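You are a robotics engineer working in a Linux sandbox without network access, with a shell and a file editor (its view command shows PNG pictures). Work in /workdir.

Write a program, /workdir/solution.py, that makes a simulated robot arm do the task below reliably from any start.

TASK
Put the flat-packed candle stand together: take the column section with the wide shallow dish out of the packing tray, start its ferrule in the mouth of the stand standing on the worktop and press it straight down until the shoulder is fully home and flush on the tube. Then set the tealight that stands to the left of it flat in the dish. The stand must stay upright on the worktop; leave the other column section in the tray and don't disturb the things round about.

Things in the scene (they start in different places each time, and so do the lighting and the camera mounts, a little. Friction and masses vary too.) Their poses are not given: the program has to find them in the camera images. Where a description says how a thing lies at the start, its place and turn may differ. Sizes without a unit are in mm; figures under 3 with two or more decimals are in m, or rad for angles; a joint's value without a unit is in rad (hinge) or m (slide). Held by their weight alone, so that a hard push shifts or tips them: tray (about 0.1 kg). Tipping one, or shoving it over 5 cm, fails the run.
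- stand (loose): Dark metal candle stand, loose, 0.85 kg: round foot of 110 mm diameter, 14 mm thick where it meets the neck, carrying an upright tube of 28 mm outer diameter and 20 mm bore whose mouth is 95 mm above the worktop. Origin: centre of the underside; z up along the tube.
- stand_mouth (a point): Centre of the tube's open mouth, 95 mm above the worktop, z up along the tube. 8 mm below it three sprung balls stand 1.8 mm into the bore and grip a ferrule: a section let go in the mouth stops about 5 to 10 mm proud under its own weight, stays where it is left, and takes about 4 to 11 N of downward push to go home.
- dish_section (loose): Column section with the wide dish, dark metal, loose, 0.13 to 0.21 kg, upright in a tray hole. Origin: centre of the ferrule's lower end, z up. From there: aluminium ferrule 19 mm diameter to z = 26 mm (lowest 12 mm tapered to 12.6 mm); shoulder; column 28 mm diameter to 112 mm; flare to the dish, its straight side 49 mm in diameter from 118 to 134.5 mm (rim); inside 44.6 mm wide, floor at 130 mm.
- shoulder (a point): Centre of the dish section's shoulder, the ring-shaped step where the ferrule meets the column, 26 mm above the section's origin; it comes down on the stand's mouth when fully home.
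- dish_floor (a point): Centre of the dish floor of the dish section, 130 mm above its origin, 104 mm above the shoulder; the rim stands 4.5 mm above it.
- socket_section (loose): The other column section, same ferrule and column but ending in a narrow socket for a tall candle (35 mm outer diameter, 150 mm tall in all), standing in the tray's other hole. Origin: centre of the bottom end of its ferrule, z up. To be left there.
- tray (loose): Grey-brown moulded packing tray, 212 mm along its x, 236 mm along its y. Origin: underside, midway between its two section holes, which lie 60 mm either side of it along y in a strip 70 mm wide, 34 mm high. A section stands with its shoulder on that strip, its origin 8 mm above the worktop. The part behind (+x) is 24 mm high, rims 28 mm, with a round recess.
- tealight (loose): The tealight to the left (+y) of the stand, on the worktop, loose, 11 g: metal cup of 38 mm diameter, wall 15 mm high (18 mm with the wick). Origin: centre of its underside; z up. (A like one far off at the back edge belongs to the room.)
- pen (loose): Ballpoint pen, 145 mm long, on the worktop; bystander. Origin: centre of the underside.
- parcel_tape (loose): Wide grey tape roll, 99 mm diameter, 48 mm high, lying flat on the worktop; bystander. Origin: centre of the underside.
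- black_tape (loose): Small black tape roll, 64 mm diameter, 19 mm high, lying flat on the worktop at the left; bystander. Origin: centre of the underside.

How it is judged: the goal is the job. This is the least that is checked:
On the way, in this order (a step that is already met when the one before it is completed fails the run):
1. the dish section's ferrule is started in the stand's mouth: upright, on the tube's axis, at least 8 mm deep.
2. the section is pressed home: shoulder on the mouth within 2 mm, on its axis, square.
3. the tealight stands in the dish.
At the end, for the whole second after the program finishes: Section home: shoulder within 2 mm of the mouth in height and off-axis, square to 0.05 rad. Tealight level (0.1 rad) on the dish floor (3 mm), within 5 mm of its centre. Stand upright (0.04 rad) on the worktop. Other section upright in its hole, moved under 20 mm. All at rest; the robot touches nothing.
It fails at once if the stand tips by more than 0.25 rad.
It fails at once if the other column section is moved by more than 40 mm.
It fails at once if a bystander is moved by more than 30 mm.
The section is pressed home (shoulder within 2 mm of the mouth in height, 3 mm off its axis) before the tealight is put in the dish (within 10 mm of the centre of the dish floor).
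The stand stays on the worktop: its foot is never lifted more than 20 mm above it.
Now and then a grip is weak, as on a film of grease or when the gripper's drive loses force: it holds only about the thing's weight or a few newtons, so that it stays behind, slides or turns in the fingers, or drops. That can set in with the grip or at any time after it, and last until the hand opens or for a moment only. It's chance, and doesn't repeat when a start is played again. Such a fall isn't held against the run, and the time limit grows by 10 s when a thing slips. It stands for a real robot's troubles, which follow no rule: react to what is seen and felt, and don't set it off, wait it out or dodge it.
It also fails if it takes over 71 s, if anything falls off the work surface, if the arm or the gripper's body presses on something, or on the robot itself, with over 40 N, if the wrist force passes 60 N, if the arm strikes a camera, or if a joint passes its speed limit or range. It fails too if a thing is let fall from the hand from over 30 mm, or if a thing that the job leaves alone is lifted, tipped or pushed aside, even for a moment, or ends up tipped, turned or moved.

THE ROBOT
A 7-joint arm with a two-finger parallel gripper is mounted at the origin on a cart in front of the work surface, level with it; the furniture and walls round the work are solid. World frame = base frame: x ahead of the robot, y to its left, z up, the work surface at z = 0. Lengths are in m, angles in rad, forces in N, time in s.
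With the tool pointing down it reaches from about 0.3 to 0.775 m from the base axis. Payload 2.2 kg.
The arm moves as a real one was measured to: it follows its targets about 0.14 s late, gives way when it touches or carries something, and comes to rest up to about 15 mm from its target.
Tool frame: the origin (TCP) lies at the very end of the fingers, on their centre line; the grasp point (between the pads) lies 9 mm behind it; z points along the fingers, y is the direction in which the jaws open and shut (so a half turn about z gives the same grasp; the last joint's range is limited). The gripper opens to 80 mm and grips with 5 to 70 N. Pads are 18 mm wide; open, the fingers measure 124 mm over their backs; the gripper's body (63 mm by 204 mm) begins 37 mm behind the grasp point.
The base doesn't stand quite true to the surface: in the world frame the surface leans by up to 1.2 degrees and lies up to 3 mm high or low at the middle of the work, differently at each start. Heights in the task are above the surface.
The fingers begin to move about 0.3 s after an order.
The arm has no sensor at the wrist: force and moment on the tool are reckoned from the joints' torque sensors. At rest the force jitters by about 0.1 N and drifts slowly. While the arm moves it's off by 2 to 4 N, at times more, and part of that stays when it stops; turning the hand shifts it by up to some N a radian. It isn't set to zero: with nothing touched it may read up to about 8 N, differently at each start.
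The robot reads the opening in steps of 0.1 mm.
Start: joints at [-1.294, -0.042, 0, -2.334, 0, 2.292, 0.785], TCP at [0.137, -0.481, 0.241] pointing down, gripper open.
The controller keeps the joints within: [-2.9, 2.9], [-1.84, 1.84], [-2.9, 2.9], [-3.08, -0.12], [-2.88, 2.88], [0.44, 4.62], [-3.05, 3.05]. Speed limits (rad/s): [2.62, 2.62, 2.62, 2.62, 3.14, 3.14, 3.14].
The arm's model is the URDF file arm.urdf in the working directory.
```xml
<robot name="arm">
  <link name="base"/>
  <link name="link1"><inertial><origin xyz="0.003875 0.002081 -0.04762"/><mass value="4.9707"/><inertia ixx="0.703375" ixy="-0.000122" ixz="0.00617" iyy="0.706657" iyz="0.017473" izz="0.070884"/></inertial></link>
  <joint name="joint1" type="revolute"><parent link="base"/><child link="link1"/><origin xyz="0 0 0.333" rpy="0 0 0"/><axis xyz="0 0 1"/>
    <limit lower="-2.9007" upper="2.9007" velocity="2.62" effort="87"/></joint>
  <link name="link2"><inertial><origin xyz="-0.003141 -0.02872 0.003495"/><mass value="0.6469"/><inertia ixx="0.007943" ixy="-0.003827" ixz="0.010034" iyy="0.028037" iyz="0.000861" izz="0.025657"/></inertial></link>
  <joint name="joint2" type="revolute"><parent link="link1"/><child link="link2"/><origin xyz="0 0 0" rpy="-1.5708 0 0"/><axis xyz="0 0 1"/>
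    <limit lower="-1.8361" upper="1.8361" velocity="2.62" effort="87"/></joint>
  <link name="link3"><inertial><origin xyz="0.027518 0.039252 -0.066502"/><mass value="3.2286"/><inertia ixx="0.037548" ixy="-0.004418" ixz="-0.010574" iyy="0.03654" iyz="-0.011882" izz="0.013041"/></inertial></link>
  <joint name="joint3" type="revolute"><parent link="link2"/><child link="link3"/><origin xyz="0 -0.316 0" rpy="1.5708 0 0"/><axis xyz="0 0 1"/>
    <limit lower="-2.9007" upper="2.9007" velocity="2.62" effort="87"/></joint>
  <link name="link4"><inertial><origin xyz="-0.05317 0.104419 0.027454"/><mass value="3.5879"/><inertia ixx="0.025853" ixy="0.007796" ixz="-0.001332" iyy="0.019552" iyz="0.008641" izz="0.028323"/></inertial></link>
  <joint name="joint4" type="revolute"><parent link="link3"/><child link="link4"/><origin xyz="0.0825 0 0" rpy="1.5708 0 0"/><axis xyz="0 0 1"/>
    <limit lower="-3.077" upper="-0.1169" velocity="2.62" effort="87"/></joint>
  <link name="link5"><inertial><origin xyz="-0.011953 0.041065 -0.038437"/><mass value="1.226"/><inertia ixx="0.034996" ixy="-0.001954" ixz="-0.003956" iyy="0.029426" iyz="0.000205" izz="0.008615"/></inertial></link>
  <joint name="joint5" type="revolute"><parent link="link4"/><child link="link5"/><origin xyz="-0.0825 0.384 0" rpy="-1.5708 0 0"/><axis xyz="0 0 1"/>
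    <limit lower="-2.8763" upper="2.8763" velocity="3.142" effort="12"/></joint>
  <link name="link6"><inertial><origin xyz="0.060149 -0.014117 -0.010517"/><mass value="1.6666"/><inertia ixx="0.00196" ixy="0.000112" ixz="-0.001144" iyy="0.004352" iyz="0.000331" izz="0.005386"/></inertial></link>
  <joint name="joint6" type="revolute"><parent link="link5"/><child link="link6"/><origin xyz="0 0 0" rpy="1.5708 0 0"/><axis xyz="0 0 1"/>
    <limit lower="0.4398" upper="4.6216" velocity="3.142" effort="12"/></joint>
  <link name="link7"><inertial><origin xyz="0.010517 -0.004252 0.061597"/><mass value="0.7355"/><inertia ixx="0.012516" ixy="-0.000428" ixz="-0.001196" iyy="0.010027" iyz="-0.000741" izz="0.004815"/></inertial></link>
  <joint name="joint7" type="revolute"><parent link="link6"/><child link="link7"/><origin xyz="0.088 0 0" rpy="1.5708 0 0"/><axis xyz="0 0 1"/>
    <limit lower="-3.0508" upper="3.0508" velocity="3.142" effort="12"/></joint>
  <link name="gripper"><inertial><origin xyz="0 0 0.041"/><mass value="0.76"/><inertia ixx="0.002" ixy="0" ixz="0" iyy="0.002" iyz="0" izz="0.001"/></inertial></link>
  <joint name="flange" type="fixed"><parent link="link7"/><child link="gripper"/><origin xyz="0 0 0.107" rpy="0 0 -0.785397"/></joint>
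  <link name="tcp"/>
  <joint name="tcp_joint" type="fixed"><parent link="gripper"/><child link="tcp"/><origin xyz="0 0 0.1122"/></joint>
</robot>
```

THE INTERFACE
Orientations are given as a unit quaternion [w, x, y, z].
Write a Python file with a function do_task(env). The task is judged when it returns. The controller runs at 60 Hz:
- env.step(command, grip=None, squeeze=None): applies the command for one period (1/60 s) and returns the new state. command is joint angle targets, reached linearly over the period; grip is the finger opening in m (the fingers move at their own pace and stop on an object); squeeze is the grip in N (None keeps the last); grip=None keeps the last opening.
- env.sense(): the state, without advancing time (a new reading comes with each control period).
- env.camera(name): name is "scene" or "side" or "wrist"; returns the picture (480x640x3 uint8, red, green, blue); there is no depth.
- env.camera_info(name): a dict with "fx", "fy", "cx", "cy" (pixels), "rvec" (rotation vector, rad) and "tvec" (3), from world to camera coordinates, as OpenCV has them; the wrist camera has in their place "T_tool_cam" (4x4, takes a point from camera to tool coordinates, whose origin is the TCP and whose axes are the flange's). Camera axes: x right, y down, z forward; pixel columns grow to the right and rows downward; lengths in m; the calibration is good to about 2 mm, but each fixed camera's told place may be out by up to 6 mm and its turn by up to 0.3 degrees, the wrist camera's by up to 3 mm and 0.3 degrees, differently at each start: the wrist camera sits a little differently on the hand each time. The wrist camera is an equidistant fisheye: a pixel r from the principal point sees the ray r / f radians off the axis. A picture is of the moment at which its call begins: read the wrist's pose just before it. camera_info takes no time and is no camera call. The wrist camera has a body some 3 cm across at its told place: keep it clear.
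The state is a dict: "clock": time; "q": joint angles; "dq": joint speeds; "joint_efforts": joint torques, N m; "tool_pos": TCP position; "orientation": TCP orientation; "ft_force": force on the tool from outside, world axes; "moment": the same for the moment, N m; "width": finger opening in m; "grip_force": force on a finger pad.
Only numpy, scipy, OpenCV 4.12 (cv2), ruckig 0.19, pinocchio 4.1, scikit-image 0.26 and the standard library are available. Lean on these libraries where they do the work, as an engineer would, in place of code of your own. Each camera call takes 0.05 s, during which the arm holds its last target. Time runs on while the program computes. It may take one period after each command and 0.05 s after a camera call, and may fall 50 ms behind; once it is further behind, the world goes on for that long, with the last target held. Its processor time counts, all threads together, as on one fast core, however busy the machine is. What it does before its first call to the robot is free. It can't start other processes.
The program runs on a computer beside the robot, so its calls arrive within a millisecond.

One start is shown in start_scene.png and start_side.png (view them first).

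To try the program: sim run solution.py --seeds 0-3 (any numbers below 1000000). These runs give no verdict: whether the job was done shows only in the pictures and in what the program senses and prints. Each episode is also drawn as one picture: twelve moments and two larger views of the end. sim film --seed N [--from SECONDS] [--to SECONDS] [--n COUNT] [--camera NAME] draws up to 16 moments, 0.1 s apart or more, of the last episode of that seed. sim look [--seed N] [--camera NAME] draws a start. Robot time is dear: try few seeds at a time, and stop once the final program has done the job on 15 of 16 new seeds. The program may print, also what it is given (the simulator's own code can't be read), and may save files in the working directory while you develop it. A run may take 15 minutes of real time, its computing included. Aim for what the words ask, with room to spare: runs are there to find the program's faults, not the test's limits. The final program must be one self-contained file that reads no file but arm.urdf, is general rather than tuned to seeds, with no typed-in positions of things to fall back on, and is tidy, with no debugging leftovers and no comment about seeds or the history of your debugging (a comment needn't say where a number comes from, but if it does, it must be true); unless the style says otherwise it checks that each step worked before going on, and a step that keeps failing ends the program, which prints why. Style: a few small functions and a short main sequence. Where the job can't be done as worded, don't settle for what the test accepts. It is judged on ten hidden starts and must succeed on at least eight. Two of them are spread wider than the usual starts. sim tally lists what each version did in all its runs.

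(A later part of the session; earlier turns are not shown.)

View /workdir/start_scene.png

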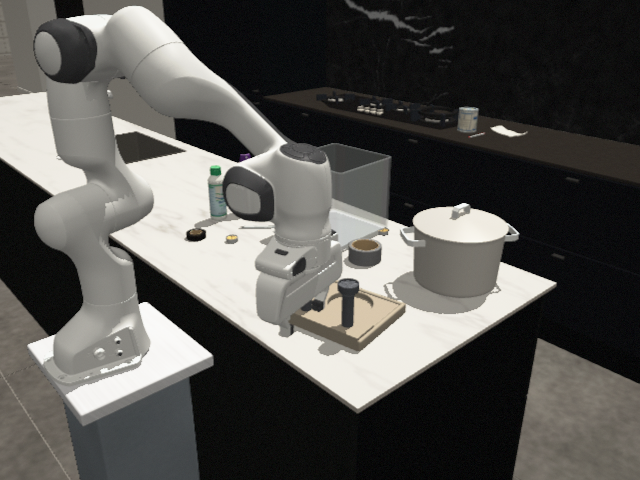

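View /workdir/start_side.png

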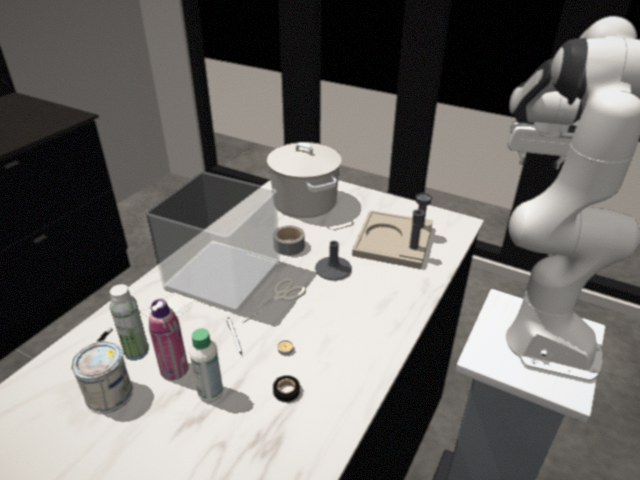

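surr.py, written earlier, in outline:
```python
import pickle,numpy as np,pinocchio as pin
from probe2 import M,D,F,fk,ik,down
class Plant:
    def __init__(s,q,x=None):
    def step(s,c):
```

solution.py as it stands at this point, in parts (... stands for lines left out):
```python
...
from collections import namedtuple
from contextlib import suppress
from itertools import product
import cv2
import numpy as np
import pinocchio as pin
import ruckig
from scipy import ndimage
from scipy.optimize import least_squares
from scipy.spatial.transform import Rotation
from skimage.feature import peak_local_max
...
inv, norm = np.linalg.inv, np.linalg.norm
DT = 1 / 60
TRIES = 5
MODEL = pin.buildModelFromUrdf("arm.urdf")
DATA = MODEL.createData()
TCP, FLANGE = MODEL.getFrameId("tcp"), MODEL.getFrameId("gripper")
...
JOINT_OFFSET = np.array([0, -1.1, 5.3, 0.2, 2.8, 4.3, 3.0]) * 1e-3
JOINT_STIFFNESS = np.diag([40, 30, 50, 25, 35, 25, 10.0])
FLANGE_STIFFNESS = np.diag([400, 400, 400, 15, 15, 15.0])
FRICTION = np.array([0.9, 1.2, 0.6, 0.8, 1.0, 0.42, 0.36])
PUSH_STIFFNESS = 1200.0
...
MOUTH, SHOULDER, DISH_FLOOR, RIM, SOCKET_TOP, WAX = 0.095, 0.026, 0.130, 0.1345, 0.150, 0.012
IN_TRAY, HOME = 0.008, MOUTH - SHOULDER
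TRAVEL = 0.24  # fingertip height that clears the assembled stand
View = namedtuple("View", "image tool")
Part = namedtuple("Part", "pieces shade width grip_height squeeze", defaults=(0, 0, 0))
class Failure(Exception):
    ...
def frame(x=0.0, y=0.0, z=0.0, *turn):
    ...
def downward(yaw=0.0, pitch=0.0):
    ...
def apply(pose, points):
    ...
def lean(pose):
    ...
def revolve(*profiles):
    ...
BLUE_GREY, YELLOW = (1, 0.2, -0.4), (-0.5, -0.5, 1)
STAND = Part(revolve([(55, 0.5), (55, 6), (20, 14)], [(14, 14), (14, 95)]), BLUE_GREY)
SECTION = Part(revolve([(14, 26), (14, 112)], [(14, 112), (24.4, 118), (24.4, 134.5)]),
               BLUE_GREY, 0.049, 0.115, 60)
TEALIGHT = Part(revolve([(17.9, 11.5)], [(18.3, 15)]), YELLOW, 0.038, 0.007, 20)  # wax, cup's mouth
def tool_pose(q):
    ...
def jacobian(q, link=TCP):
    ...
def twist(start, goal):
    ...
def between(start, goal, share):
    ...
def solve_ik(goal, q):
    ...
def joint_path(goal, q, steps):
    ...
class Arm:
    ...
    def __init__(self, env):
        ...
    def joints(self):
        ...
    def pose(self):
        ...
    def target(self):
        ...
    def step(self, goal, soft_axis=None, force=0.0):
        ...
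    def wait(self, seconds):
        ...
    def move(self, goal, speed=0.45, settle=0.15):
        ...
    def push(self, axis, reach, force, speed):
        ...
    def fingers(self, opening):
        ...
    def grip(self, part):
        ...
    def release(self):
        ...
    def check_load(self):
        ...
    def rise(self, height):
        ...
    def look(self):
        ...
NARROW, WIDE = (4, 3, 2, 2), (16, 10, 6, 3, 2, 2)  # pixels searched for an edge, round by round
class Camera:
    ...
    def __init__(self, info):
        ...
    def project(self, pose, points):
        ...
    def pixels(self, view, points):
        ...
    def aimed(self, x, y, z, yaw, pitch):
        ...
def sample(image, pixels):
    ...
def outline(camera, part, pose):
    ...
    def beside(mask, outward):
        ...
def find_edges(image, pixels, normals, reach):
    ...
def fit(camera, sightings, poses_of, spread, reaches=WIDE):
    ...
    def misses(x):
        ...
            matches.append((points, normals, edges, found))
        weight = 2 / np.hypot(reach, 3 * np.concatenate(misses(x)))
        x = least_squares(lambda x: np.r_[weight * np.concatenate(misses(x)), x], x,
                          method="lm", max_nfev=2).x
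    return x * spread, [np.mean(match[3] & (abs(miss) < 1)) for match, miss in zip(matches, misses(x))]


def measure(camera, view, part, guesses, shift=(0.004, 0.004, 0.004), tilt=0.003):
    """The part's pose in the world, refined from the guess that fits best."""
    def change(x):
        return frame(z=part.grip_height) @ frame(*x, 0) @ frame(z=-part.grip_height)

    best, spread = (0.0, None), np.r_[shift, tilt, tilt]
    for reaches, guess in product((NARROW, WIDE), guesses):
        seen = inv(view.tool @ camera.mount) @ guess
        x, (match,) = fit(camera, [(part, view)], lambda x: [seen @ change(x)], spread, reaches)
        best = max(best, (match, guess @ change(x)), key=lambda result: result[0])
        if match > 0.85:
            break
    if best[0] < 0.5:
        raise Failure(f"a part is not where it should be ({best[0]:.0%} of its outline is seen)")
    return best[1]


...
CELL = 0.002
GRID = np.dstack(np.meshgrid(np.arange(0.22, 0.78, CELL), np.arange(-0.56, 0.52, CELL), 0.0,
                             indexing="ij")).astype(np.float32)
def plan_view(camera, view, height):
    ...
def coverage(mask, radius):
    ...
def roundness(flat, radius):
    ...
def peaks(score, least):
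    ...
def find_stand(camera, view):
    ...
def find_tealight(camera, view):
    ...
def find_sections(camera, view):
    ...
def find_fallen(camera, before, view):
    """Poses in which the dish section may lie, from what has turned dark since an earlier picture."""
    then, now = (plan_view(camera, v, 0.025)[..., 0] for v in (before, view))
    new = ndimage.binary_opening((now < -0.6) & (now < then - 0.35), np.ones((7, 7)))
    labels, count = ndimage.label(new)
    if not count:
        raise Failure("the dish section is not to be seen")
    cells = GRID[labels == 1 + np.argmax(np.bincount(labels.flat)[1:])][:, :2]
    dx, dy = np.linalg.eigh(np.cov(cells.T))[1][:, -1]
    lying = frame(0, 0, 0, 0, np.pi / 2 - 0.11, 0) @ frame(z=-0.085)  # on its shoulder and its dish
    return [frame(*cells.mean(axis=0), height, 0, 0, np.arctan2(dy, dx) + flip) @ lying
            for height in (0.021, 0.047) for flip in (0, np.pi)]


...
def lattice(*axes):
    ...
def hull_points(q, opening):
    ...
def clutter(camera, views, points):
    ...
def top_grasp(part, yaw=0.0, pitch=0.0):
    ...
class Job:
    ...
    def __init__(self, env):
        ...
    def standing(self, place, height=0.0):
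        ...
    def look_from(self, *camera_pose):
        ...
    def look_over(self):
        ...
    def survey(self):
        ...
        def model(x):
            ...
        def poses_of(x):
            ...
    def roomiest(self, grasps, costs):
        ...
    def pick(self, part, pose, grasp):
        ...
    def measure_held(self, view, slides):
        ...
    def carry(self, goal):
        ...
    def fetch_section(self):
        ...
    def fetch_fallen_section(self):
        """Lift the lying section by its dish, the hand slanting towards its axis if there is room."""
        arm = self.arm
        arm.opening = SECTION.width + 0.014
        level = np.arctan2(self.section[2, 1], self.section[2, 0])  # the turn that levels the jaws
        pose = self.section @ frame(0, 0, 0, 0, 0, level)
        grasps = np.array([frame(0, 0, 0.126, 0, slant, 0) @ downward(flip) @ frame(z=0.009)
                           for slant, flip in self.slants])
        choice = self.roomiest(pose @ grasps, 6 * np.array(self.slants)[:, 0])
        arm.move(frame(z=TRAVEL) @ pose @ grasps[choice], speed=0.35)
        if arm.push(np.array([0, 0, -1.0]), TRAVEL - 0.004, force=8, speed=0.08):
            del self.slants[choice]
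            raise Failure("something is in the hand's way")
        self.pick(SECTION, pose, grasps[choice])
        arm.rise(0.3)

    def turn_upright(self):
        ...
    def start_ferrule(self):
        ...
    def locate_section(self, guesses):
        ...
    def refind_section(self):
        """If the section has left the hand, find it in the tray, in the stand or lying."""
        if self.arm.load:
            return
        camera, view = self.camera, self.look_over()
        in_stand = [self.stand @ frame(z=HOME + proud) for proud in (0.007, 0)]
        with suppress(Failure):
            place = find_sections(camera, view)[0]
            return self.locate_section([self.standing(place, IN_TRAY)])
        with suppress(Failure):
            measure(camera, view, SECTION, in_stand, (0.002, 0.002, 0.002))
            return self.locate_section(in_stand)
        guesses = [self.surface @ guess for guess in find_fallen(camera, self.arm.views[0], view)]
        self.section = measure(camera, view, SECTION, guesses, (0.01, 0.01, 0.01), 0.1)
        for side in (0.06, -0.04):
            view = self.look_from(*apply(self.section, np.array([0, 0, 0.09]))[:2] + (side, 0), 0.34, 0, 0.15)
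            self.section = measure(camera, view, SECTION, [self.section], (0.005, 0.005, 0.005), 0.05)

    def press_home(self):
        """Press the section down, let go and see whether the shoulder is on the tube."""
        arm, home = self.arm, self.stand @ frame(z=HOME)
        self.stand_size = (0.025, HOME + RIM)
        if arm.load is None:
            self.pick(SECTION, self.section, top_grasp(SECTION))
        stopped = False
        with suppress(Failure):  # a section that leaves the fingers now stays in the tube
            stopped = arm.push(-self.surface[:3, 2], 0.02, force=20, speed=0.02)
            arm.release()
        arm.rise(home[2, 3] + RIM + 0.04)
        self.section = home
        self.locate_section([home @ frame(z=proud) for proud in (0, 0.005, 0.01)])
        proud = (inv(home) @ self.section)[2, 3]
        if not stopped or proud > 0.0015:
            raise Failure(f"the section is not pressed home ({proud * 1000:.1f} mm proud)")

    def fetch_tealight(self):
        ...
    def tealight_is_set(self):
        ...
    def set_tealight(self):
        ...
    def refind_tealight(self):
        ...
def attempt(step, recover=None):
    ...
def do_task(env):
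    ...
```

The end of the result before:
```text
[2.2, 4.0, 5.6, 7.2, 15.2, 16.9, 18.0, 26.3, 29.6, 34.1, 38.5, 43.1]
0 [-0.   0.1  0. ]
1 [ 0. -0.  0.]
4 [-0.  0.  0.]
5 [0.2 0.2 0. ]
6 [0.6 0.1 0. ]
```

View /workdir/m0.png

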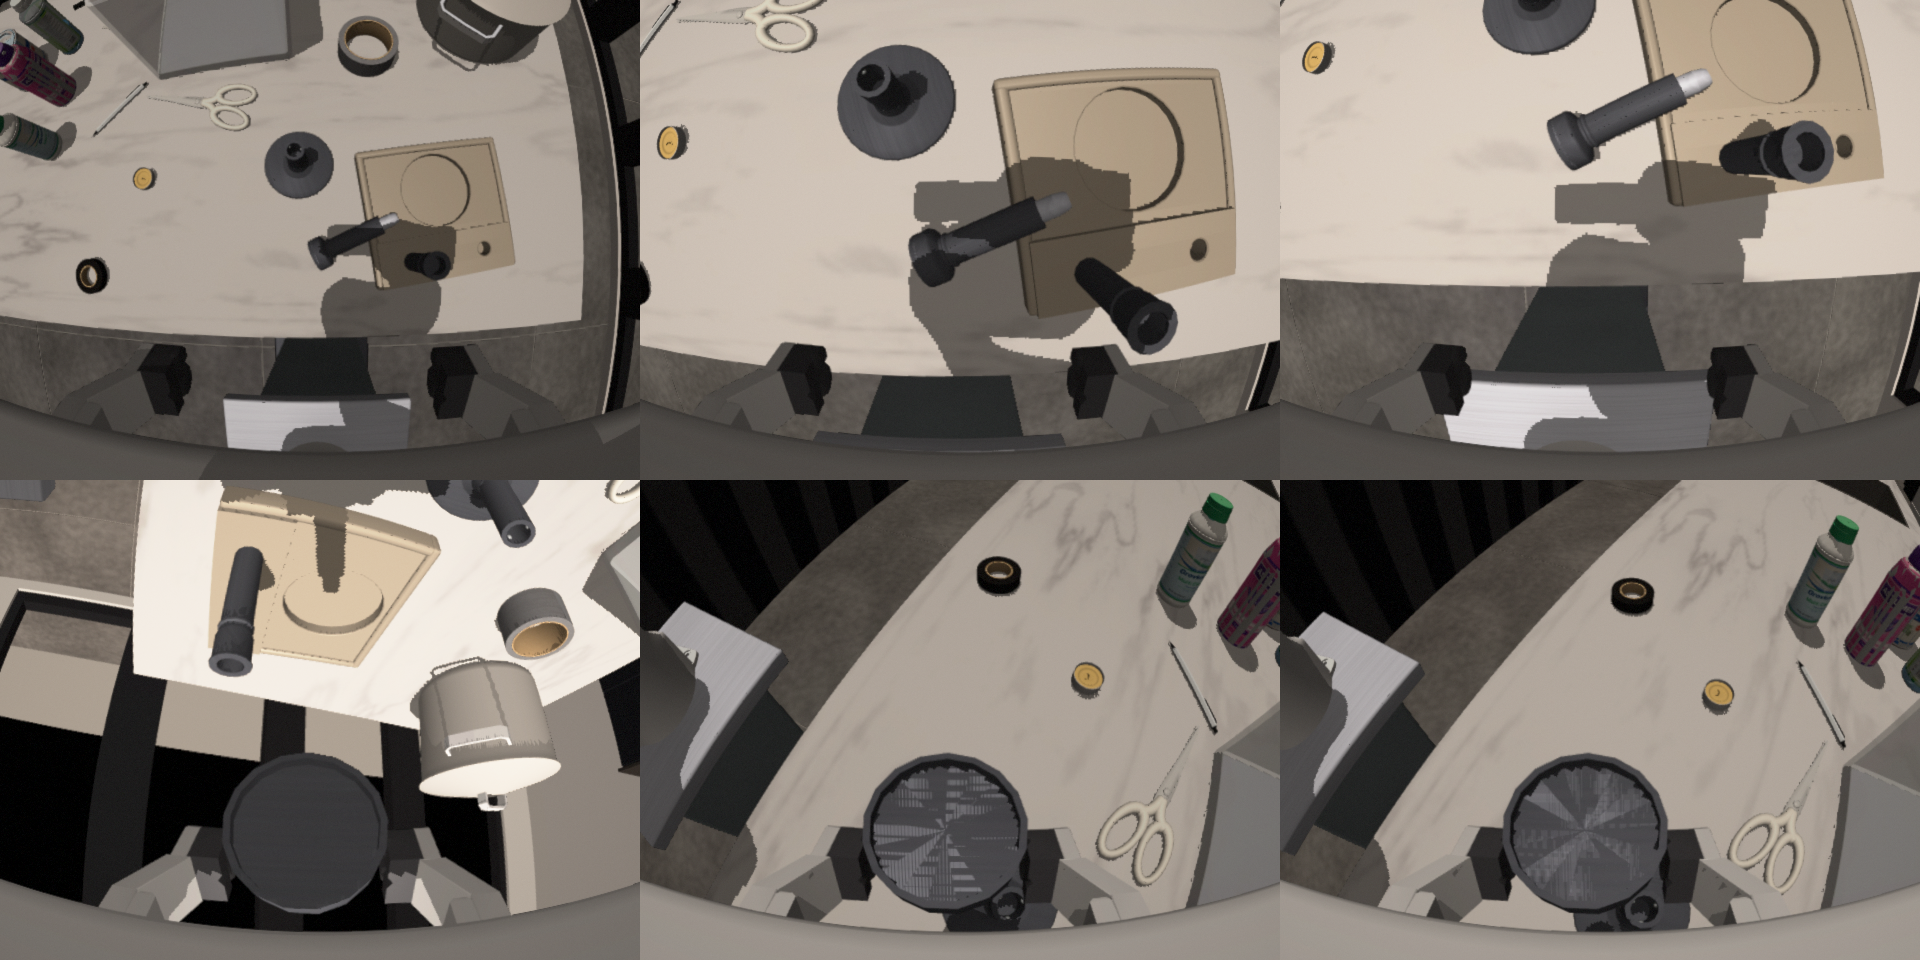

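```bash
cd /workdir; python3 - <<'E'
import re
s=open('solution.py').read()
def rep(a,b):
    global s
    assert s.count(a)==1,a
    s=s.replace(a,b)
def between(a,b,new):
    global s
    i=s.index(a);j=s.index(b,i);s=s[:i]+new+s[j:]
s=re.sub(r"measure\(((?:self\.)?camera), (view|(?:self\.)?arm\.look\(\)), (STAND|SECTION|TEALIGHT|self\.arm\.load)",r"measure(\1, [\2], \3",s)
rep("def measure(camera, view, part","def measure(camera, views, part")
between("        seen = inv(view.tool @ camera.mount) @ guess","    if best[0] <",'''        seen = inv([view.tool @ camera.mount for view in views]) @ guess
        x, match = fit(camera, [(part, view) for view in views], lambda x: seen @ change(x), spread, reaches)
        best = max(best, (np.mean(match), guess @ change(x)), key=lambda result: result[0])
        if best[0] > 0.85:
            break
''')
between("        guesses = [self.surface @ guess for guess in find_fallen","    def press_home",'''        guesses = self.surface @ find_fallen(camera, self.arm.views[0], view)
        rough = measure(camera, [view], SECTION, guesses, (0.01, 0.01, 0.01), 0.1)
        x, y, _ = apply(rough, np.array([0, 0, 0.09]))
        views = [self.look_from(x + dx, y + dy, 0.34, 0, 0.15) for dx, dy in ((0.08, 0.04), (-0.02, -0.04))]
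        guesses = [rough @ frame(0, 0, 0.1, 0, tilt, 0) @ frame(z=-0.1) for tilt in (0, 0.2, -0.2)]
        self.section = measure(camera, views, SECTION, guesses, (0.01, 0.01, 0.01), 0.2)

''')
rep('''        choice = self.roomiest(pose @ grasps, 6 * np.array(self.slants)[:, 0])
''','''        hides_column = grasps[:, 2, 0] > 0  # from the camera
        choice = self.roomiest(pose @ grasps, 6 * np.array(self.slants)[:, 0] + 3 * hides_column)
''')
rep('''        self.tealight = measure(self.camera, [arm.look()], TEALIGHT, [self.tealight], (0.005, 0.005, 0.005))
''','''        self.tealight = measure(self.camera, [arm.look()], TEALIGHT, [self.tealight])
''')
open('solution.py','w').write(s)
E
grep -n "measure(" solution.py; awk 'length>110' solution.py; python3 - <<'E'
import pickle,numpy as np,solution as S
from solution import *
np.set_printoptions(precision=1,suppress=True)
_f=S.fit
def f(*a):
    x,m=_f(*a);print(round(np.mean(m)*100),end=' ');return x,m
S.fit=f
for k in('536_26','516_-27','446_-15','446_25','491_116','559_-20','615_-32'):
    d,log,V=pickle.load(open(f'data/r_{k}.pkl','rb'));c=Camera(d['info']);c.mount=d['mount'];V=[View(v[1].astype(np.float32),v[2]) for v in V]
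    i=next(i for i in range(4,len(V)) if V[i].tool[2,3]>.4)
    r=measure(c,[V[i]],SECTION,d['surface']@find_fallen(c,V[0],V[i]),(.01,)*3,.1);print('|',end=' ')
    p=measure(c,V[i+1:i+3],SECTION,[r@frame(0,0,.1,0,t,0)@frame(z=-.1) for t in(0,.2,-.2)],(.01,)*3,.2)
    for q in(d['section'],p):q=inv(d['surface'])@q;print(' ',k,'slope',round(q[2,2],3),'dish',apply(q,np.array([0,0,.126]))*1e3,end='')
    print()
E
```

```text
343:def measure(camera, views, part, guesses, shift=(0.004, 0.004, 0.004), tilt=0.003):
552:        pose = measure(self.camera, [view], self.arm.load, guesses, (0.002, 0.002, 0.004), 0.04)
620:            self.stand = measure(self.camera, [view], STAND, [self.stand], (0.004, 0.004, 1e-4), 1e-4)
629:        self.section = measure(self.camera, [self.arm.look()], SECTION, guesses)
641:            measure(camera, [view], SECTION, in_stand, (0.002, 0.002, 0.002))
644:        rough = measure(camera, [view], SECTION, guesses, (0.01, 0.01, 0.01), 0.1)
648:        self.section = measure(camera, views, SECTION, guesses, (0.01, 0.01, 0.01), 0.2)
673:        self.tealight = measure(self.camera, [arm.look()], TEALIGHT, [self.tealight])
679:        self.tealight = measure(self.camera, [arm.look()], TEALIGHT, [self.tealight])
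700:        self.tealight = measure(self.camera, [arm.look()], TEALIGHT, [floor], tilt=0.1)
711:            on_dish = measure(self.camera, [view], TEALIGHT, [floor], tilt=0.05)
716:        self.tealight = measure(self.camera, [self.arm.look()], TEALIGHT, [floor, on_dish], tilt=0.1)
48 31 52 37 83 29 80 28 | 62 83 38 83 84 39   536_26 slope -0.057 dish [395.   -6.6  35.5]  536_26 slope -0.196 dish [396.9  -7.7  25.9]
16 80 36 82 33 80 40 69 | 95   516_-27 slope 0.141 dish [601.2 -67.6  27.7]  516_-27 slope 0.141 dish [600.9 -67.8  28.8]
35 90 | 92   446_-15 slope 1.0 dish [446.  -15.4 195. ]  446_-15 slope 0.122 dish [295.3 -94.2  26.2]
36 93 | 86   446_25 slope 1.0 dish [445.3  26.3 195. ]  446_25 slope 0.133 dish [ 532.4 -292.9   48.6]
94 | 94   491_116 slope 1.0 dish [490.4 115.2 194.5]  491_116 slope 0.104 dish [341.3 165.9  23.9]
98 | 91   559_-20 slope 1.0 dish [559.  -19.9 195.3]  559_-20 slope 0.118 dish [381.7  60.   24.8]
98 | 94   615_-32 slope 1.0 dish [615.3 -31.8 195. ]  615_-32 slope 0.14 dish [425.8 -21.8  27.1]
```

```bash
cd /workdir; cat solution.py devtail.py droptail.py > drop.py;  sim run drop.py --seeds 35 | grep -v -e printed -e ' fit ' -e ' tea '; sim run solution.py --seeds 1000-1007
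```

```text
seed 35: ran (18.37 s, 0.85 s of it while the program computed)
  peaks (forces smoothed over 0.04 s; joint_speed as a share of its limit): {'wrist_N': 2.56, 'joint_speed': 0.66}
      7.1 survey [array([536.3,  26.2,   0.7]), array([ 403. , -264.7,    6.6]), array([521.8, 291.2,   2.9])] [ 384. -148.]
      9.5 FAULT drop 11.3
     11.7 DROPPED at [ 444.5 -168.5  239.6]
    start_ferrule: the part slipped out of the fingers
     15.2   sec [7, 5, 7, 2] [ 2.1 -0.6  0.4 -0.1 -0.4]
     15.2   sec [16, 24, 13, 33, 30, 23, 13, 31] [-6.5  2.1 -2.2 74.3  5.8]
    start_ferrule: a part is not where it should be (33% of its outline is seen)
     15.7   sec [4, 7, 4, 7] [ 2.7 -0.7  0.6 -0.1 -0.5]
     15.7   sec [14, 30, 18, 31, 16, 36, 7, 31] [ -5.8   2.1 -17.1 -53.3  43.4]
    start_ferrule: a part is not where it should be (36% of its outline is seen)
     16.3   sec [7, 2, 7, 5] [ 2.1 -0.6  0.4 -0.1 -0.4]
     16.3   sec [22, 21, 15, 28, 33, 26, 19, 28] [  0.    0.2   5.  -78.2 -71. ]
    start_ferrule: a part is not where it should be (33% of its outline is seen)
     16.8   sec [7, 5, 7, 5] [ 2.  -0.7  0.4 -0.1 -0.4]
     16.8   sec [28, 23, 11, 30, 31, 28, 15, 26] [ -0.6   0.2   5.1 -86.1 -83.5]
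    start_ferrule: a part is not where it should be (31% of its outline is seen)
    Giving up: start_ferrule failed 5 times
     16.8 key 536_26
seed 35 drawn, picture: /workdir/pics/film_81_35.png
1 run
seed 1000: ran (31.92 s, 0.44 s of it while the program computed)
  peaks (forces smoothed over 0.04 s; joint_speed as a share of its limit): {'wrist_N': 22.37, 'joint_speed': 0.66}
  printed:
    Done: the section is home and the tealight stands in the dish.
seed 1001: ran (33.57 s, 0.5 s of it while the program computed)
  peaks (forces smoothed over 0.04 s; joint_speed as a share of its limit): {'wrist_N': 20.27, 'joint_speed': 0.66}
  printed:
    Done: the section is home and the tealight stands in the dish.
seed 1002: ran (34.78 s, 0.57 s of it while the program computed)
  peaks (forces smoothed over 0.04 s; joint_speed as a share of its limit): {'wrist_N': 20.53, 'joint_speed': 0.66}
  printed:
    Done: the section is home and the tealight stands in the dish.
seed 1003: ran (32.68 s, 0.55 s of it while the program computed)
  peaks (forces smoothed over 0.04 s; joint_speed as a share of its limit): {'wrist_N': 20.46, 'joint_speed': 0.65}
  printed:
    Done: the section is home and the tealight stands in the dish.
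seed 1004: ran (32.17 s, 0.54 s of it while the program computed)
  peaks (forces smoothed over 0.04 s; joint_speed as a share of its limit): {'wrist_N': 19.29, 'joint_speed': 0.66}
  printed:
    Done: the section is home and the tealight stands in the dish.
seed 1005: ran (33.3 s, 0.47 s of it while the program computed)
  peaks (forces smoothed over 0.04 s; joint_speed as a share of its limit): {'wrist_N': 20.61, 'joint_speed': 0.65}
  printed:
    Done: the section is home and the tealight stands in the dish.
seed 1006: ran (32.14 s, 0.68 s of it while the program computed)
  peaks (forces smoothed over 0.04 s; joint_speed as a share of its limit): {'wrist_N': 20.26, 'joint_speed': 0.66}
  printed:
    Done: the section is home and the tealight stands in the dish.
seed 1007: ran (32.37 s, 0.82 s of it while the program computed)
  peaks (forces smoothed over 0.04 s; joint_speed as a share of its limit): {'wrist_N': 20.58, 'joint_speed': 0.65}
  printed:
    Done: the section is home and the tealight stands in the dish.
seed 1000 drawn, picture: /workdir/pics/film_89_1000.png
seed 1001 drawn, picture: /workdir/pics/film_89_1001.png
seed 1002 drawn, picture: /workdir/pics/film_89_1002.png
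seed 1003 drawn, picture: /workdir/pics/film_89_1003.png
seed 1004 drawn, picture: /workdir/pics/film_89_1004.png
seed 1005 drawn, picture: /workdir/pics/film_89_1005.png
seed 1006 drawn, picture: /workdir/pics/film_89_1006.png
seed 1007 drawn, picture: /workdir/pics/film_89_1007.png
8 run
```

```bash
cd /workdir; cat > ends.py <<'E'
import cv2,sys,glob,numpy as np
im=[cv2.resize(cv2.imread(sorted(glob.glob(f'pics/film_*_{s}.png'))[-1])[675:],None,fx=.8,fy=.8,interpolation=cv2.INTER_AREA) for s in range(int(sys.argv[1]),int(sys.argv[2])+1)]
cv2.imwrite('m.png',np.vstack([np.hstack(im[i:i+2]) for i in range(0,len(im),2)]))
E
python3 ends.py 1000 1007; python3 - <<'E'
import pickle,cv2
V=pickle.load(open('data/r_536_26.pkl','rb'))[2];cv2.imwrite('m0.png',cv2.resize(V[-1][1][...,::-1],None,fx=1.5,fy=1.5))
E
```

View /workdir/m.png

View /workdir/m0.png

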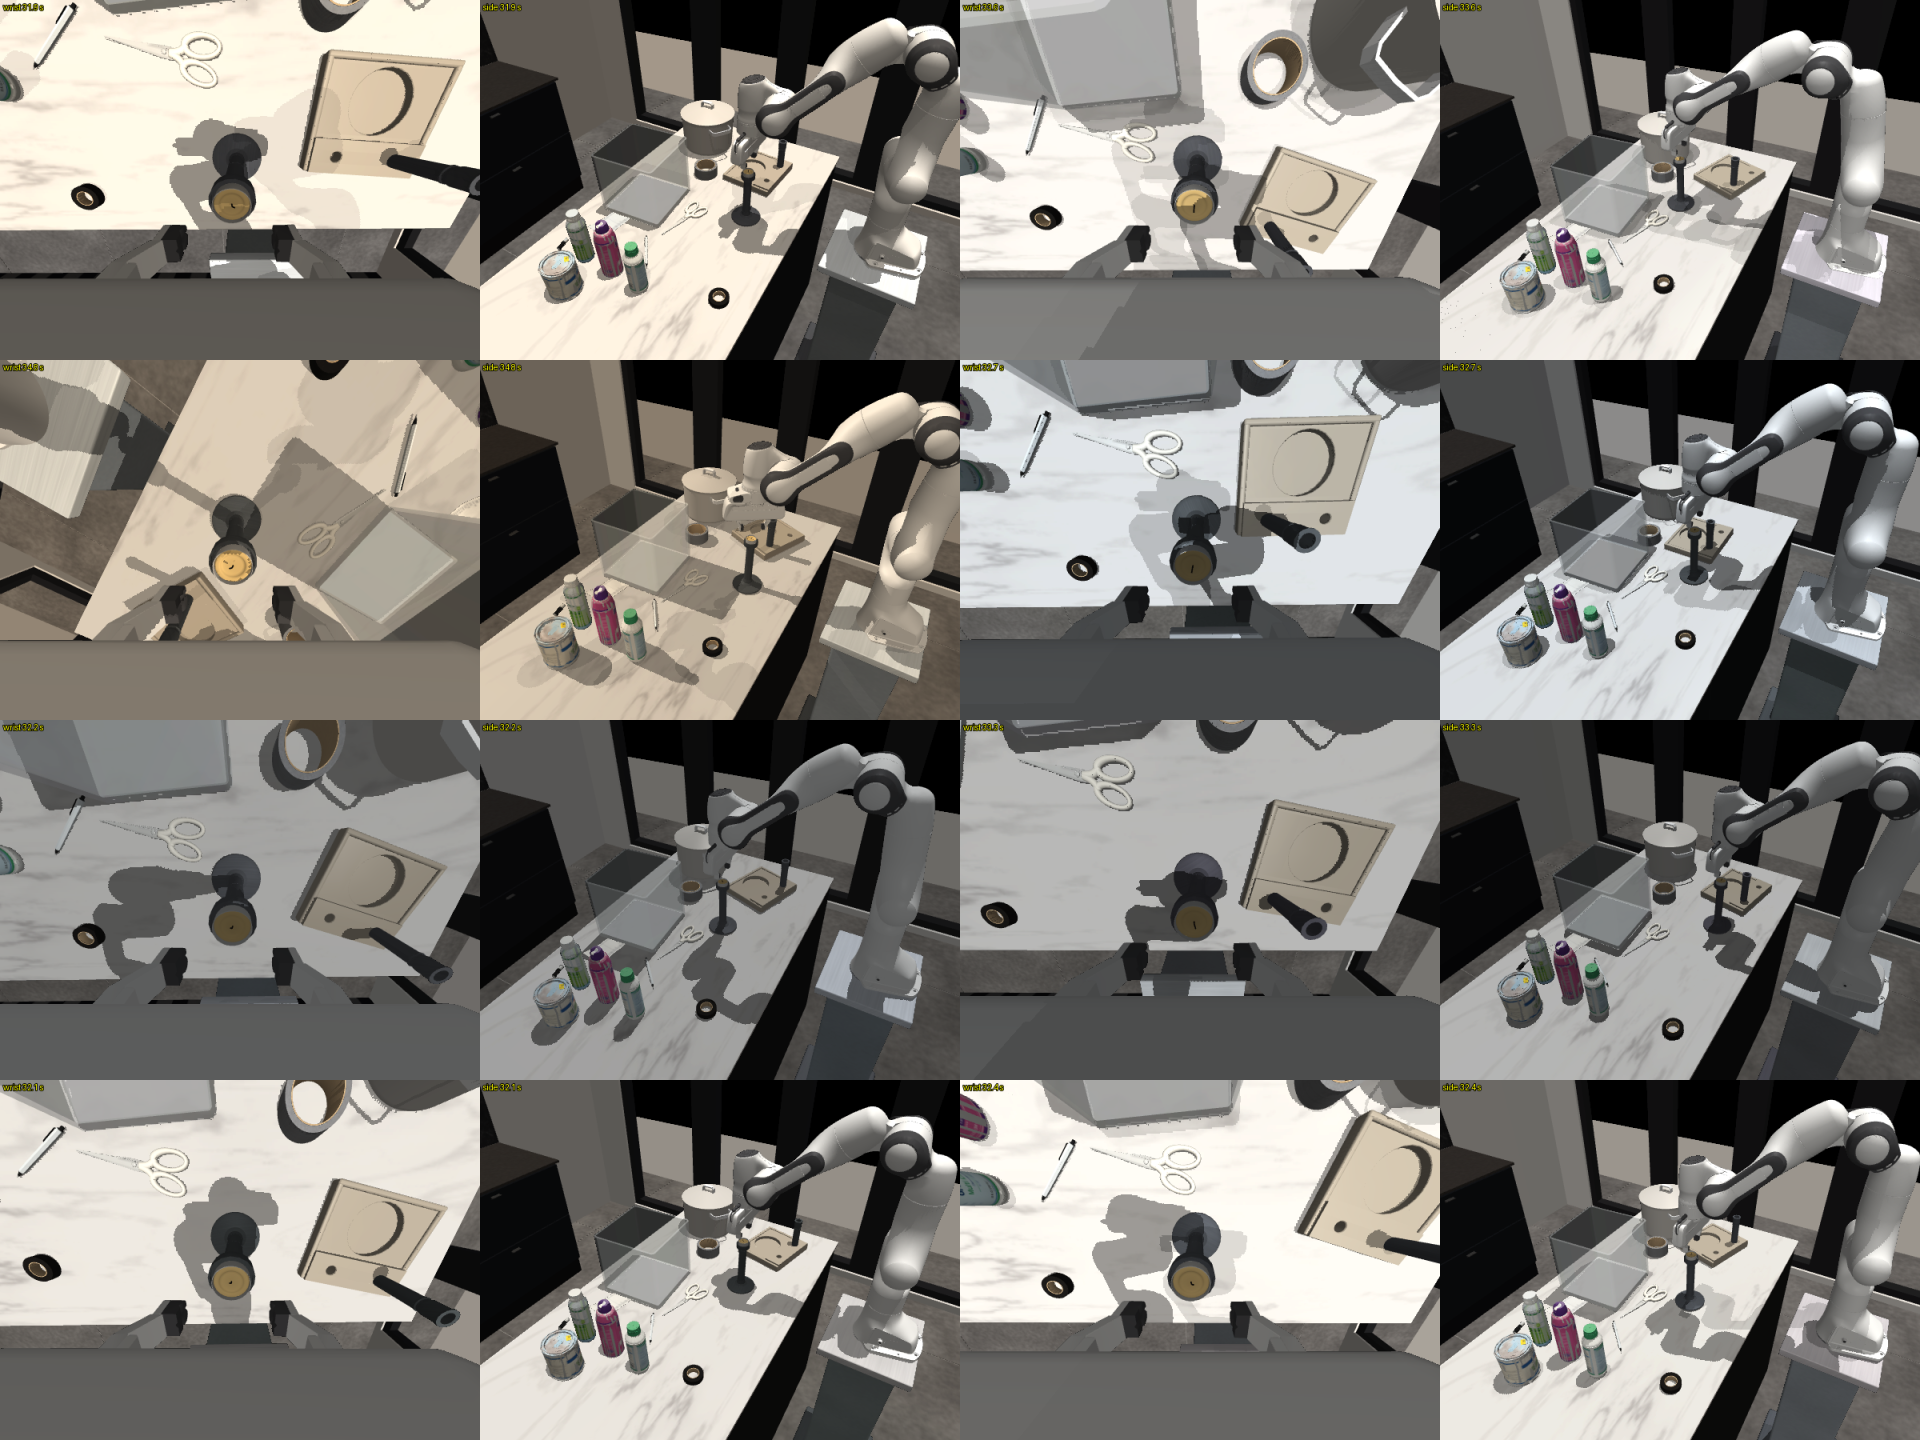

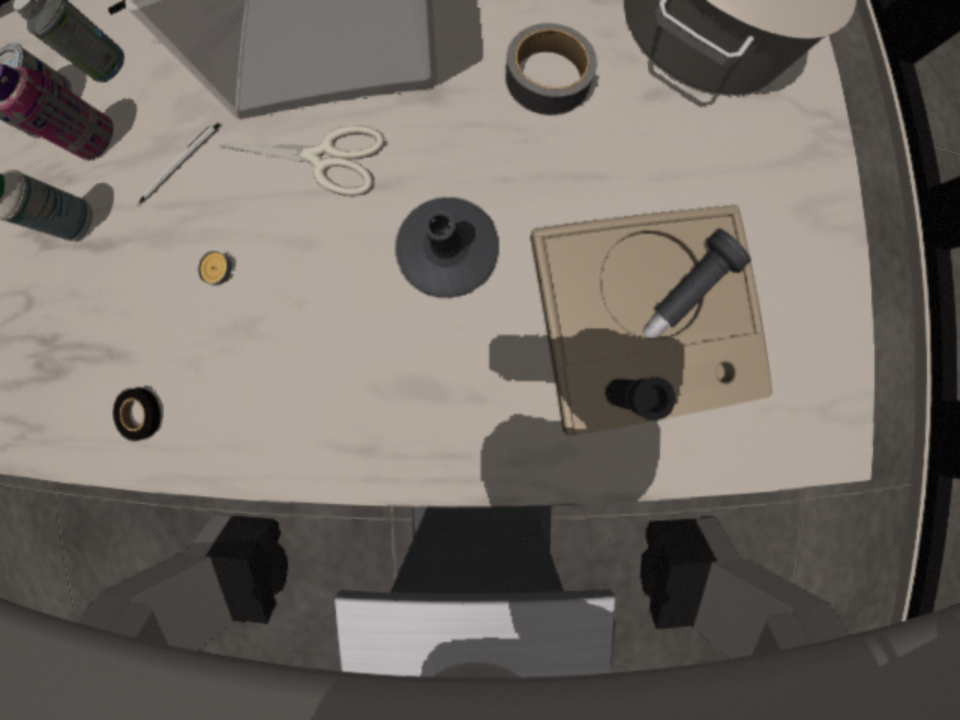

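```bash
cd /workdir; cat > off3.py <<'E'
import pickle,numpy as np,solution as S
from solution import *
np.set_printoptions(precision=1,suppress=True)
_f=S.fit
def f(*a):
    x,m=_f(*a);print(round(np.mean(m)*100),end=' ');return x,m
S.fit=f;ims=[]
for k in('536_26','516_-27','446_-15','446_25','491_116','559_-20','615_-32'):
    d,log,V=pickle.load(open(f'data/r_{k}.pkl','rb'));c=Camera(d['info']);c.mount=d['mount'];V=[View(v[1].astype(np.float32),v[2]) for v in V]
    i=next(i for i in range(4,len(V)) if V[i].tool[2,3]>.4)
    then,now=(plan_view(c,v,.025) for v in(V[0],V[i]))
    ims.append(np.hstack([np.clip((then-now)[...,0]*200,0,255),np.clip(((now-then)@[-1,0,1])*500,0,255),255*((now[...,0]<-.6)&(now[...,0]<then[...,0]-.35))])[:,:].astype(np.uint8))
    try:measure(c,[V[i]],SECTION,d['surface']@find_fallen(c,V[0],V[i]),(.01,)*3,.1)
    except Failure as e:print(e)
    print(k)
cv2.imwrite('m0.png',np.vstack(ims[:4]))
E
python3 off3.py
```

View /workdir/m0.png

```text
16 24 13 33 30 23 13 31 a part is not where it should be (33% of its outline is seen)
536_26
16 80 36 82 33 80 40 69 516_-27
35 90 446_-15
36 93 446_25
94 491_116
98 559_-20
98 615_-32
```

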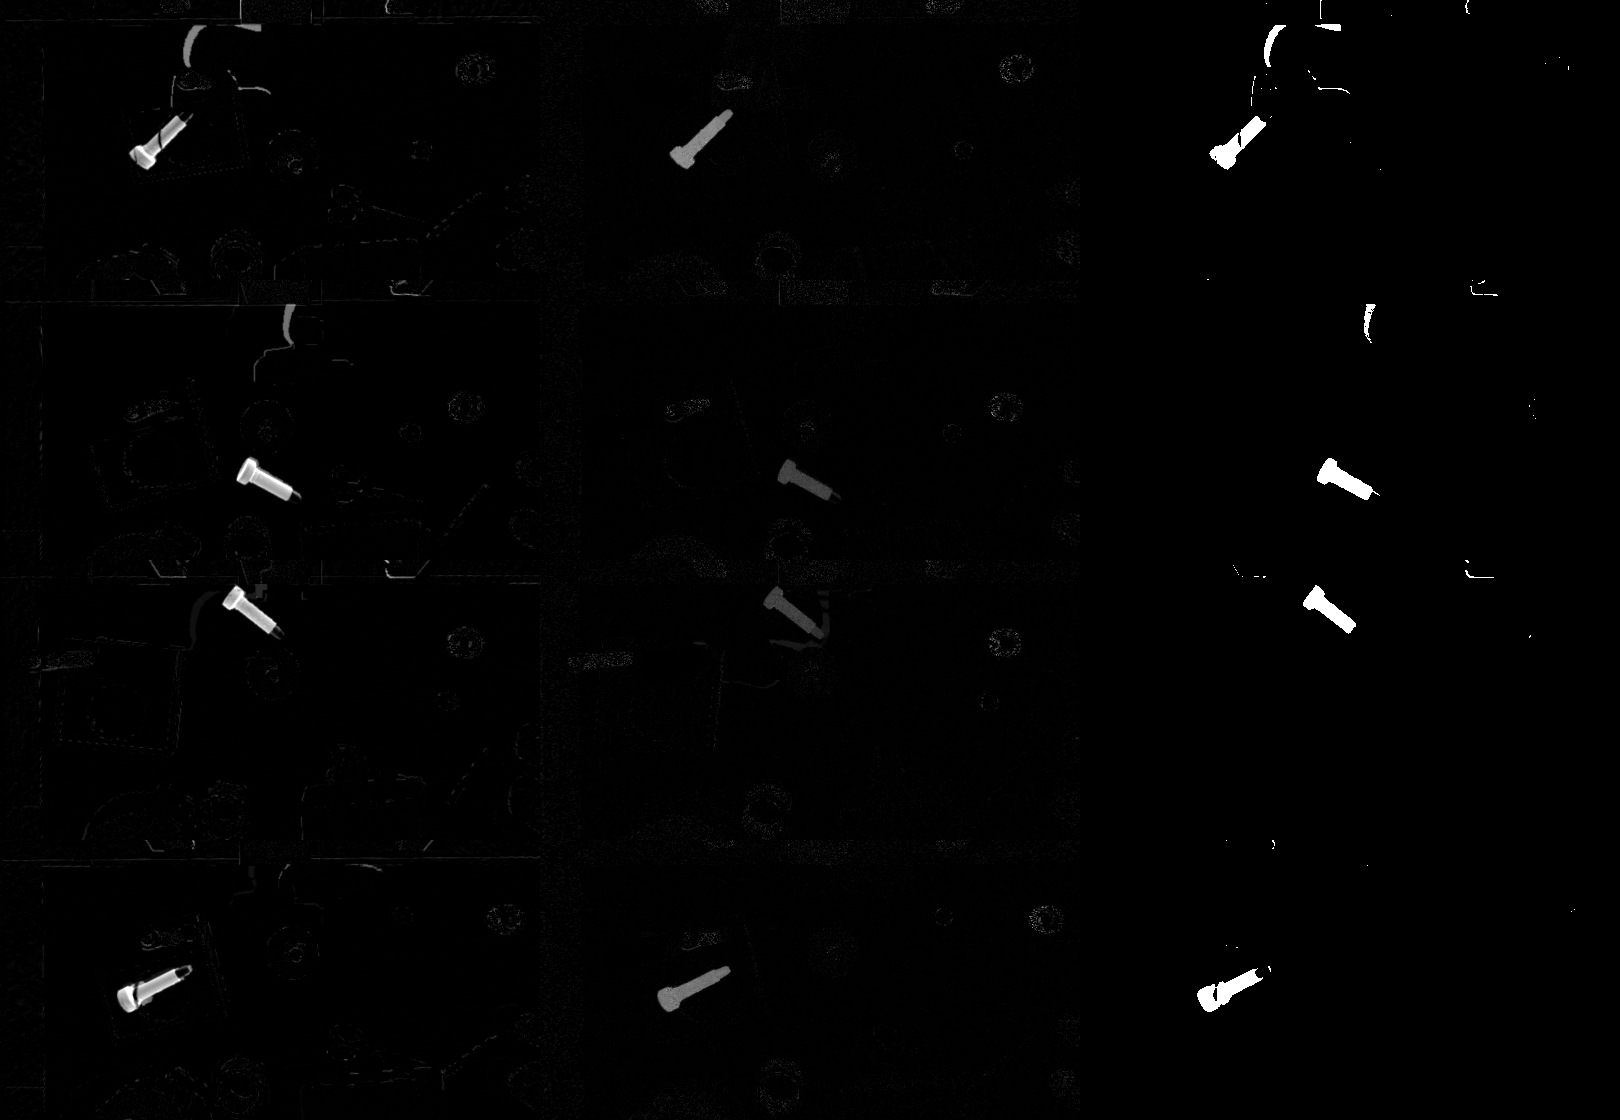

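```bash
cd /workdir; python3 - <<'E'
s=open('solution.py').read()
a='''    new = ndimage.binary_opening((now < -0.6) & (now < then - 0.35), np.ones((7, 7)))
    labels, count = ndimage.label(new)
'''
assert a in s
s=s.replace(a,'''    darkened = ndimage.binary_closing((now < -0.6) & (now < then - 0.35), np.ones((5, 5)))
    labels, count = ndimage.label(ndimage.binary_opening(darkened, np.ones((7, 7))))
''')
open('solution.py','w').write(s)
E
python3 off3.py; cat solution.py devtail.py droptail.py > drop.py;  sim run drop.py --seeds 37-38 | grep -v -e printed -e ' fit ' -e ' tea '
```

```text
30 86 536_26
14 80 40 80 36 78 38 69 516_-27
38 90 446_-15
33 93 446_25
92 491_116
98 559_-20
98 615_-32
seed 37: stopped at 22.19 s: joint 6 passed its speed limit (22.19 s, 0.57 s of it while the program computed)
  peaks (forces smoothed over 0.04 s; joint_speed as a share of its limit): {'wrist_N': 20.63, 'joint_speed': 1.1}
      7.5 survey [array([624.4,  21. ,  -1.3]), array([ 398. , -361. ,   14.7]), array([445.8, 108. ,  -2.2])] [ 424. -244.]
      9.8 FAULT drop 11.7
     12.0 DROPPED at [ 482.7 -273.3  244.2]
    start_ferrule: the part slipped out of the fingers
     15.9   sec [12, 14, 12, 17] [ 3.1  0.2  1.4  0.  -0.4]
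     15.9   sec [29, 87] [-11.    2.9 -13.3 -49.5 -43.3]
     19.1   sec [18, 17, 20, 88] [ -18.5    4.1   -7.3  -39.5 -149.3]
     19.1 choice 0 yaw,pitch deg [ 138.3  -37.8 -180. ]
     22.2 key 624_21
seed 38: ran (32.64 s, 1.39 s of it while the program computed)
  peaks (forces smoothed over 0.04 s; joint_speed as a share of its limit): {'wrist_N': 3.93, 'joint_speed': 0.66}
      7.1 survey [array([595.1, -15.4,   1.3]), array([ 403.9, -246.9,   10.2]), array([488.5, 201.5,  -2.9])] [ 442. -364.]
      9.4 FAULT drop 10.9
     11.3 DROPPED at [ 467.6 -139.5  242.1]
    start_ferrule: the part slipped out of the fingers
     14.4   sec [11, 16, 13, 7] [ 2.9  0.9  1.   0.1 -0.6]
     14.4   sec [88] [-0.2 -0.2 -1.4 26.5 36.9]
     17.3   sec [83] [  2.4   1.4   0.3   1.9 -26.3]
    start_ferrule: there is no room for the hand
     19.1   sec [11, 11, 11, 11] [ 1.2 -0.3  0.4 -0.  -0.2]
     19.1   sec [93] [-0.1  0.5 -1.7 14.7 23.9]
     21.9   sec [81] [  2.    0.4   0.    5.7 -13.8]
    start_ferrule: there is no room for the hand
     23.7   sec [11, 7, 11, 7] [ 1.1 -0.4  0.4 -0.  -0.2]
     23.7   sec [93] [ 0.5  0.7 -1.6 13.1 26.8]
     26.4   sec [82, 82] [  1.5   0.4   0.2   4.9 -17.8]
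    start_ferrule: there is no room for the hand
     28.3   sec [11, 7, 11, 9] [ 1.2 -0.1  0.4  0.  -0.2]
     28.3   sec [93] [-0.2  0.5 -1.8 14.9 24.7]
     31.1   sec [83] [  2.2   0.6   0.2   2.9 -13.9]
    start_ferrule: there is no room for the hand
    Giving up: start_ferrule failed 5 times
     31.1 key 595_-15
seed 37 drawn, picture: /workdir/pics/film_91_37.png
seed 38 drawn, picture: /workdir/pics/film_91_38.png
2 run
```

```bash
cd /workdir; sim film --seed 37 --from 19.5 --to 22.2 --n 12 --camera scene; sim film --seed 38 --from 12 --to 14 --n 2 --camera side
```

```text
picture: /workdir/pics/part_3_37.png
picture: /workdir/pics/part_4_38.png
```

View /workdir/pics/part_3_37.png

```bash
cd /workdir; cat > off4.py <<'E'
import numpy as np,pickle,solution as S
from solution import *
from surr import Plant
np.set_printoptions(precision=2,suppress=True,linewidth=200)
class Env:
    def __init__(s,q,x):s.P=Plant(q,x);s.peak=np.zeros(7);s.t=0
    def sense(s):return dict(q=s.P.q-JOINT_OFFSET,dq=s.P.v,width=.08,ft_force=np.zeros(3))
    def step(s,c,**k):s.P.step(c+JOINT_OFFSET);s.peak=np.maximum(s.peak,abs(s.P.v)/MODEL.velocityLimit);s.t+=DT;return s.sense()
q0=np.array([0,0,0,-2.2,0,2.2,.785])
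for x in(np.load('data/x.npy'),np.array([420,16,38,2,0.024,0.1,4.0,.6,1.3,.6,.85,1.,.5,.38])):
 for p in([.45,-.2],[.55,-.25],[.62,-.3],[.66,-.33]):
  for yaw,pitch in((2.41,.66),(0,0)):
    q=joint_path(frame(*p,.25)@downward(0,.15),q0,20)[-1];e=Env(q,x);a=Arm(e);a.wait(.3)
    a.move(frame(*p,.28)@downward(yaw,pitch),speed=.35);m=e.peak.copy();e.peak*=0;qq=a.q
    a.push(np.array([0,0,-1.]),.2,8,.08);print(p,yaw,'move',m.max().round(2),'push',e.peak,'q',qq)
E
python3 off4.py
```

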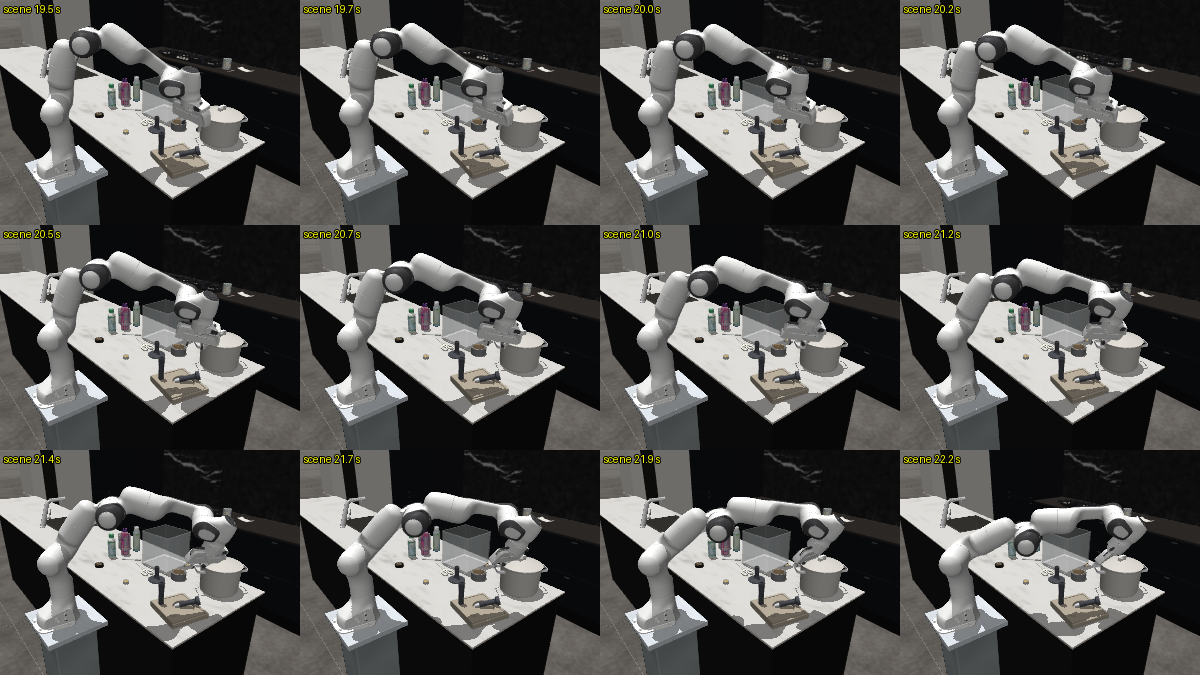

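```text
[0.45, -0.2] 2.41 move 0.48 push [0.02 0.06 0.01 0.08 0.   0.11 0.01] q [-0.53  0.3   0.05 -1.75  0.14  1.41 -2.13]
[0.45, -0.2] 0 move 0.22 push [0.04 0.08 0.04 0.06 0.01 0.13 0.01] q [-0.33 -0.12 -0.08 -2.31 -0.01  2.19  0.38]
[0.55, -0.25] 2.41 move 0.44 push [0.03 0.05 0.05 0.09 0.01 0.11 0.01] q [-0.55  0.72  0.1  -1.09  0.11  1.17 -2.07]
[0.55, -0.25] 0 move 0.22 push [0.03 0.06 0.04 0.05 0.01 0.11 0.  ] q [-0.36  0.2  -0.07 -1.91  0.02  2.11  0.35]
/workdir/solution.py:159: RuntimeWarning: overflow encountered in divide
  torque += FRICTION * np.tanh((dq + 2 * error) / 0.008)
/workdir/solution.py:150: RuntimeWarning: overflow encountered in divide
  dq, error = (q - self.q) / DT, self.q - self.joints()
/workdir/solution.py:151: RuntimeWarning: invalid value encountered in subtract
  command = q - JOINT_OFFSET + 0.11 * dq + 0.012 * (dq - self.dq) / DT  # lead against the lag
/workdir/solution.py:116: RuntimeWarning: overflow encountered in multiply
  upright = -norm(step) * q * [0, 0, 3, 0, 1, 0, 0]
/workdir/solution.py:116: RuntimeWarning: invalid value encountered in multiply
  upright = -norm(step) * q * [0, 0, 3, 0, 1, 0, 0]
Traceback (most recent call last):
  File "/workdir/off4.py", line 14, in <module>
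    a.move(frame(*p,.28)@downward(yaw,pitch),speed=.35);m=e.peak.copy();e.peak*=0;qq=a.q
    ~~~~~~^^^^^^^^^^^^^^^^^^^^^^^^^^^^^^^^^^^^^^^^^^^^^
  File "/workdir/solution.py", line 185, in move
    self.step(between(start, goal, path.at_time(min(t, path.duration))[0][0] / length))
    ~~~~~~~~~^^^^^^^^^^^^^^^^^^^^^^^^^^^^^^^^^^^^^^^^^^^^^^^^^^^^^^^^^^^^^^^^^^^^^^^^^^
  File "/workdir/solution.py", line 149, in step
    q = solve_ik(goal, self.q)
  File "/workdir/solution.py", line 114, in solve_ik
    J_inv = np.linalg.pinv(J, 1e-3)
numpy.linalg.LinAlgError: SVD did not converge
```

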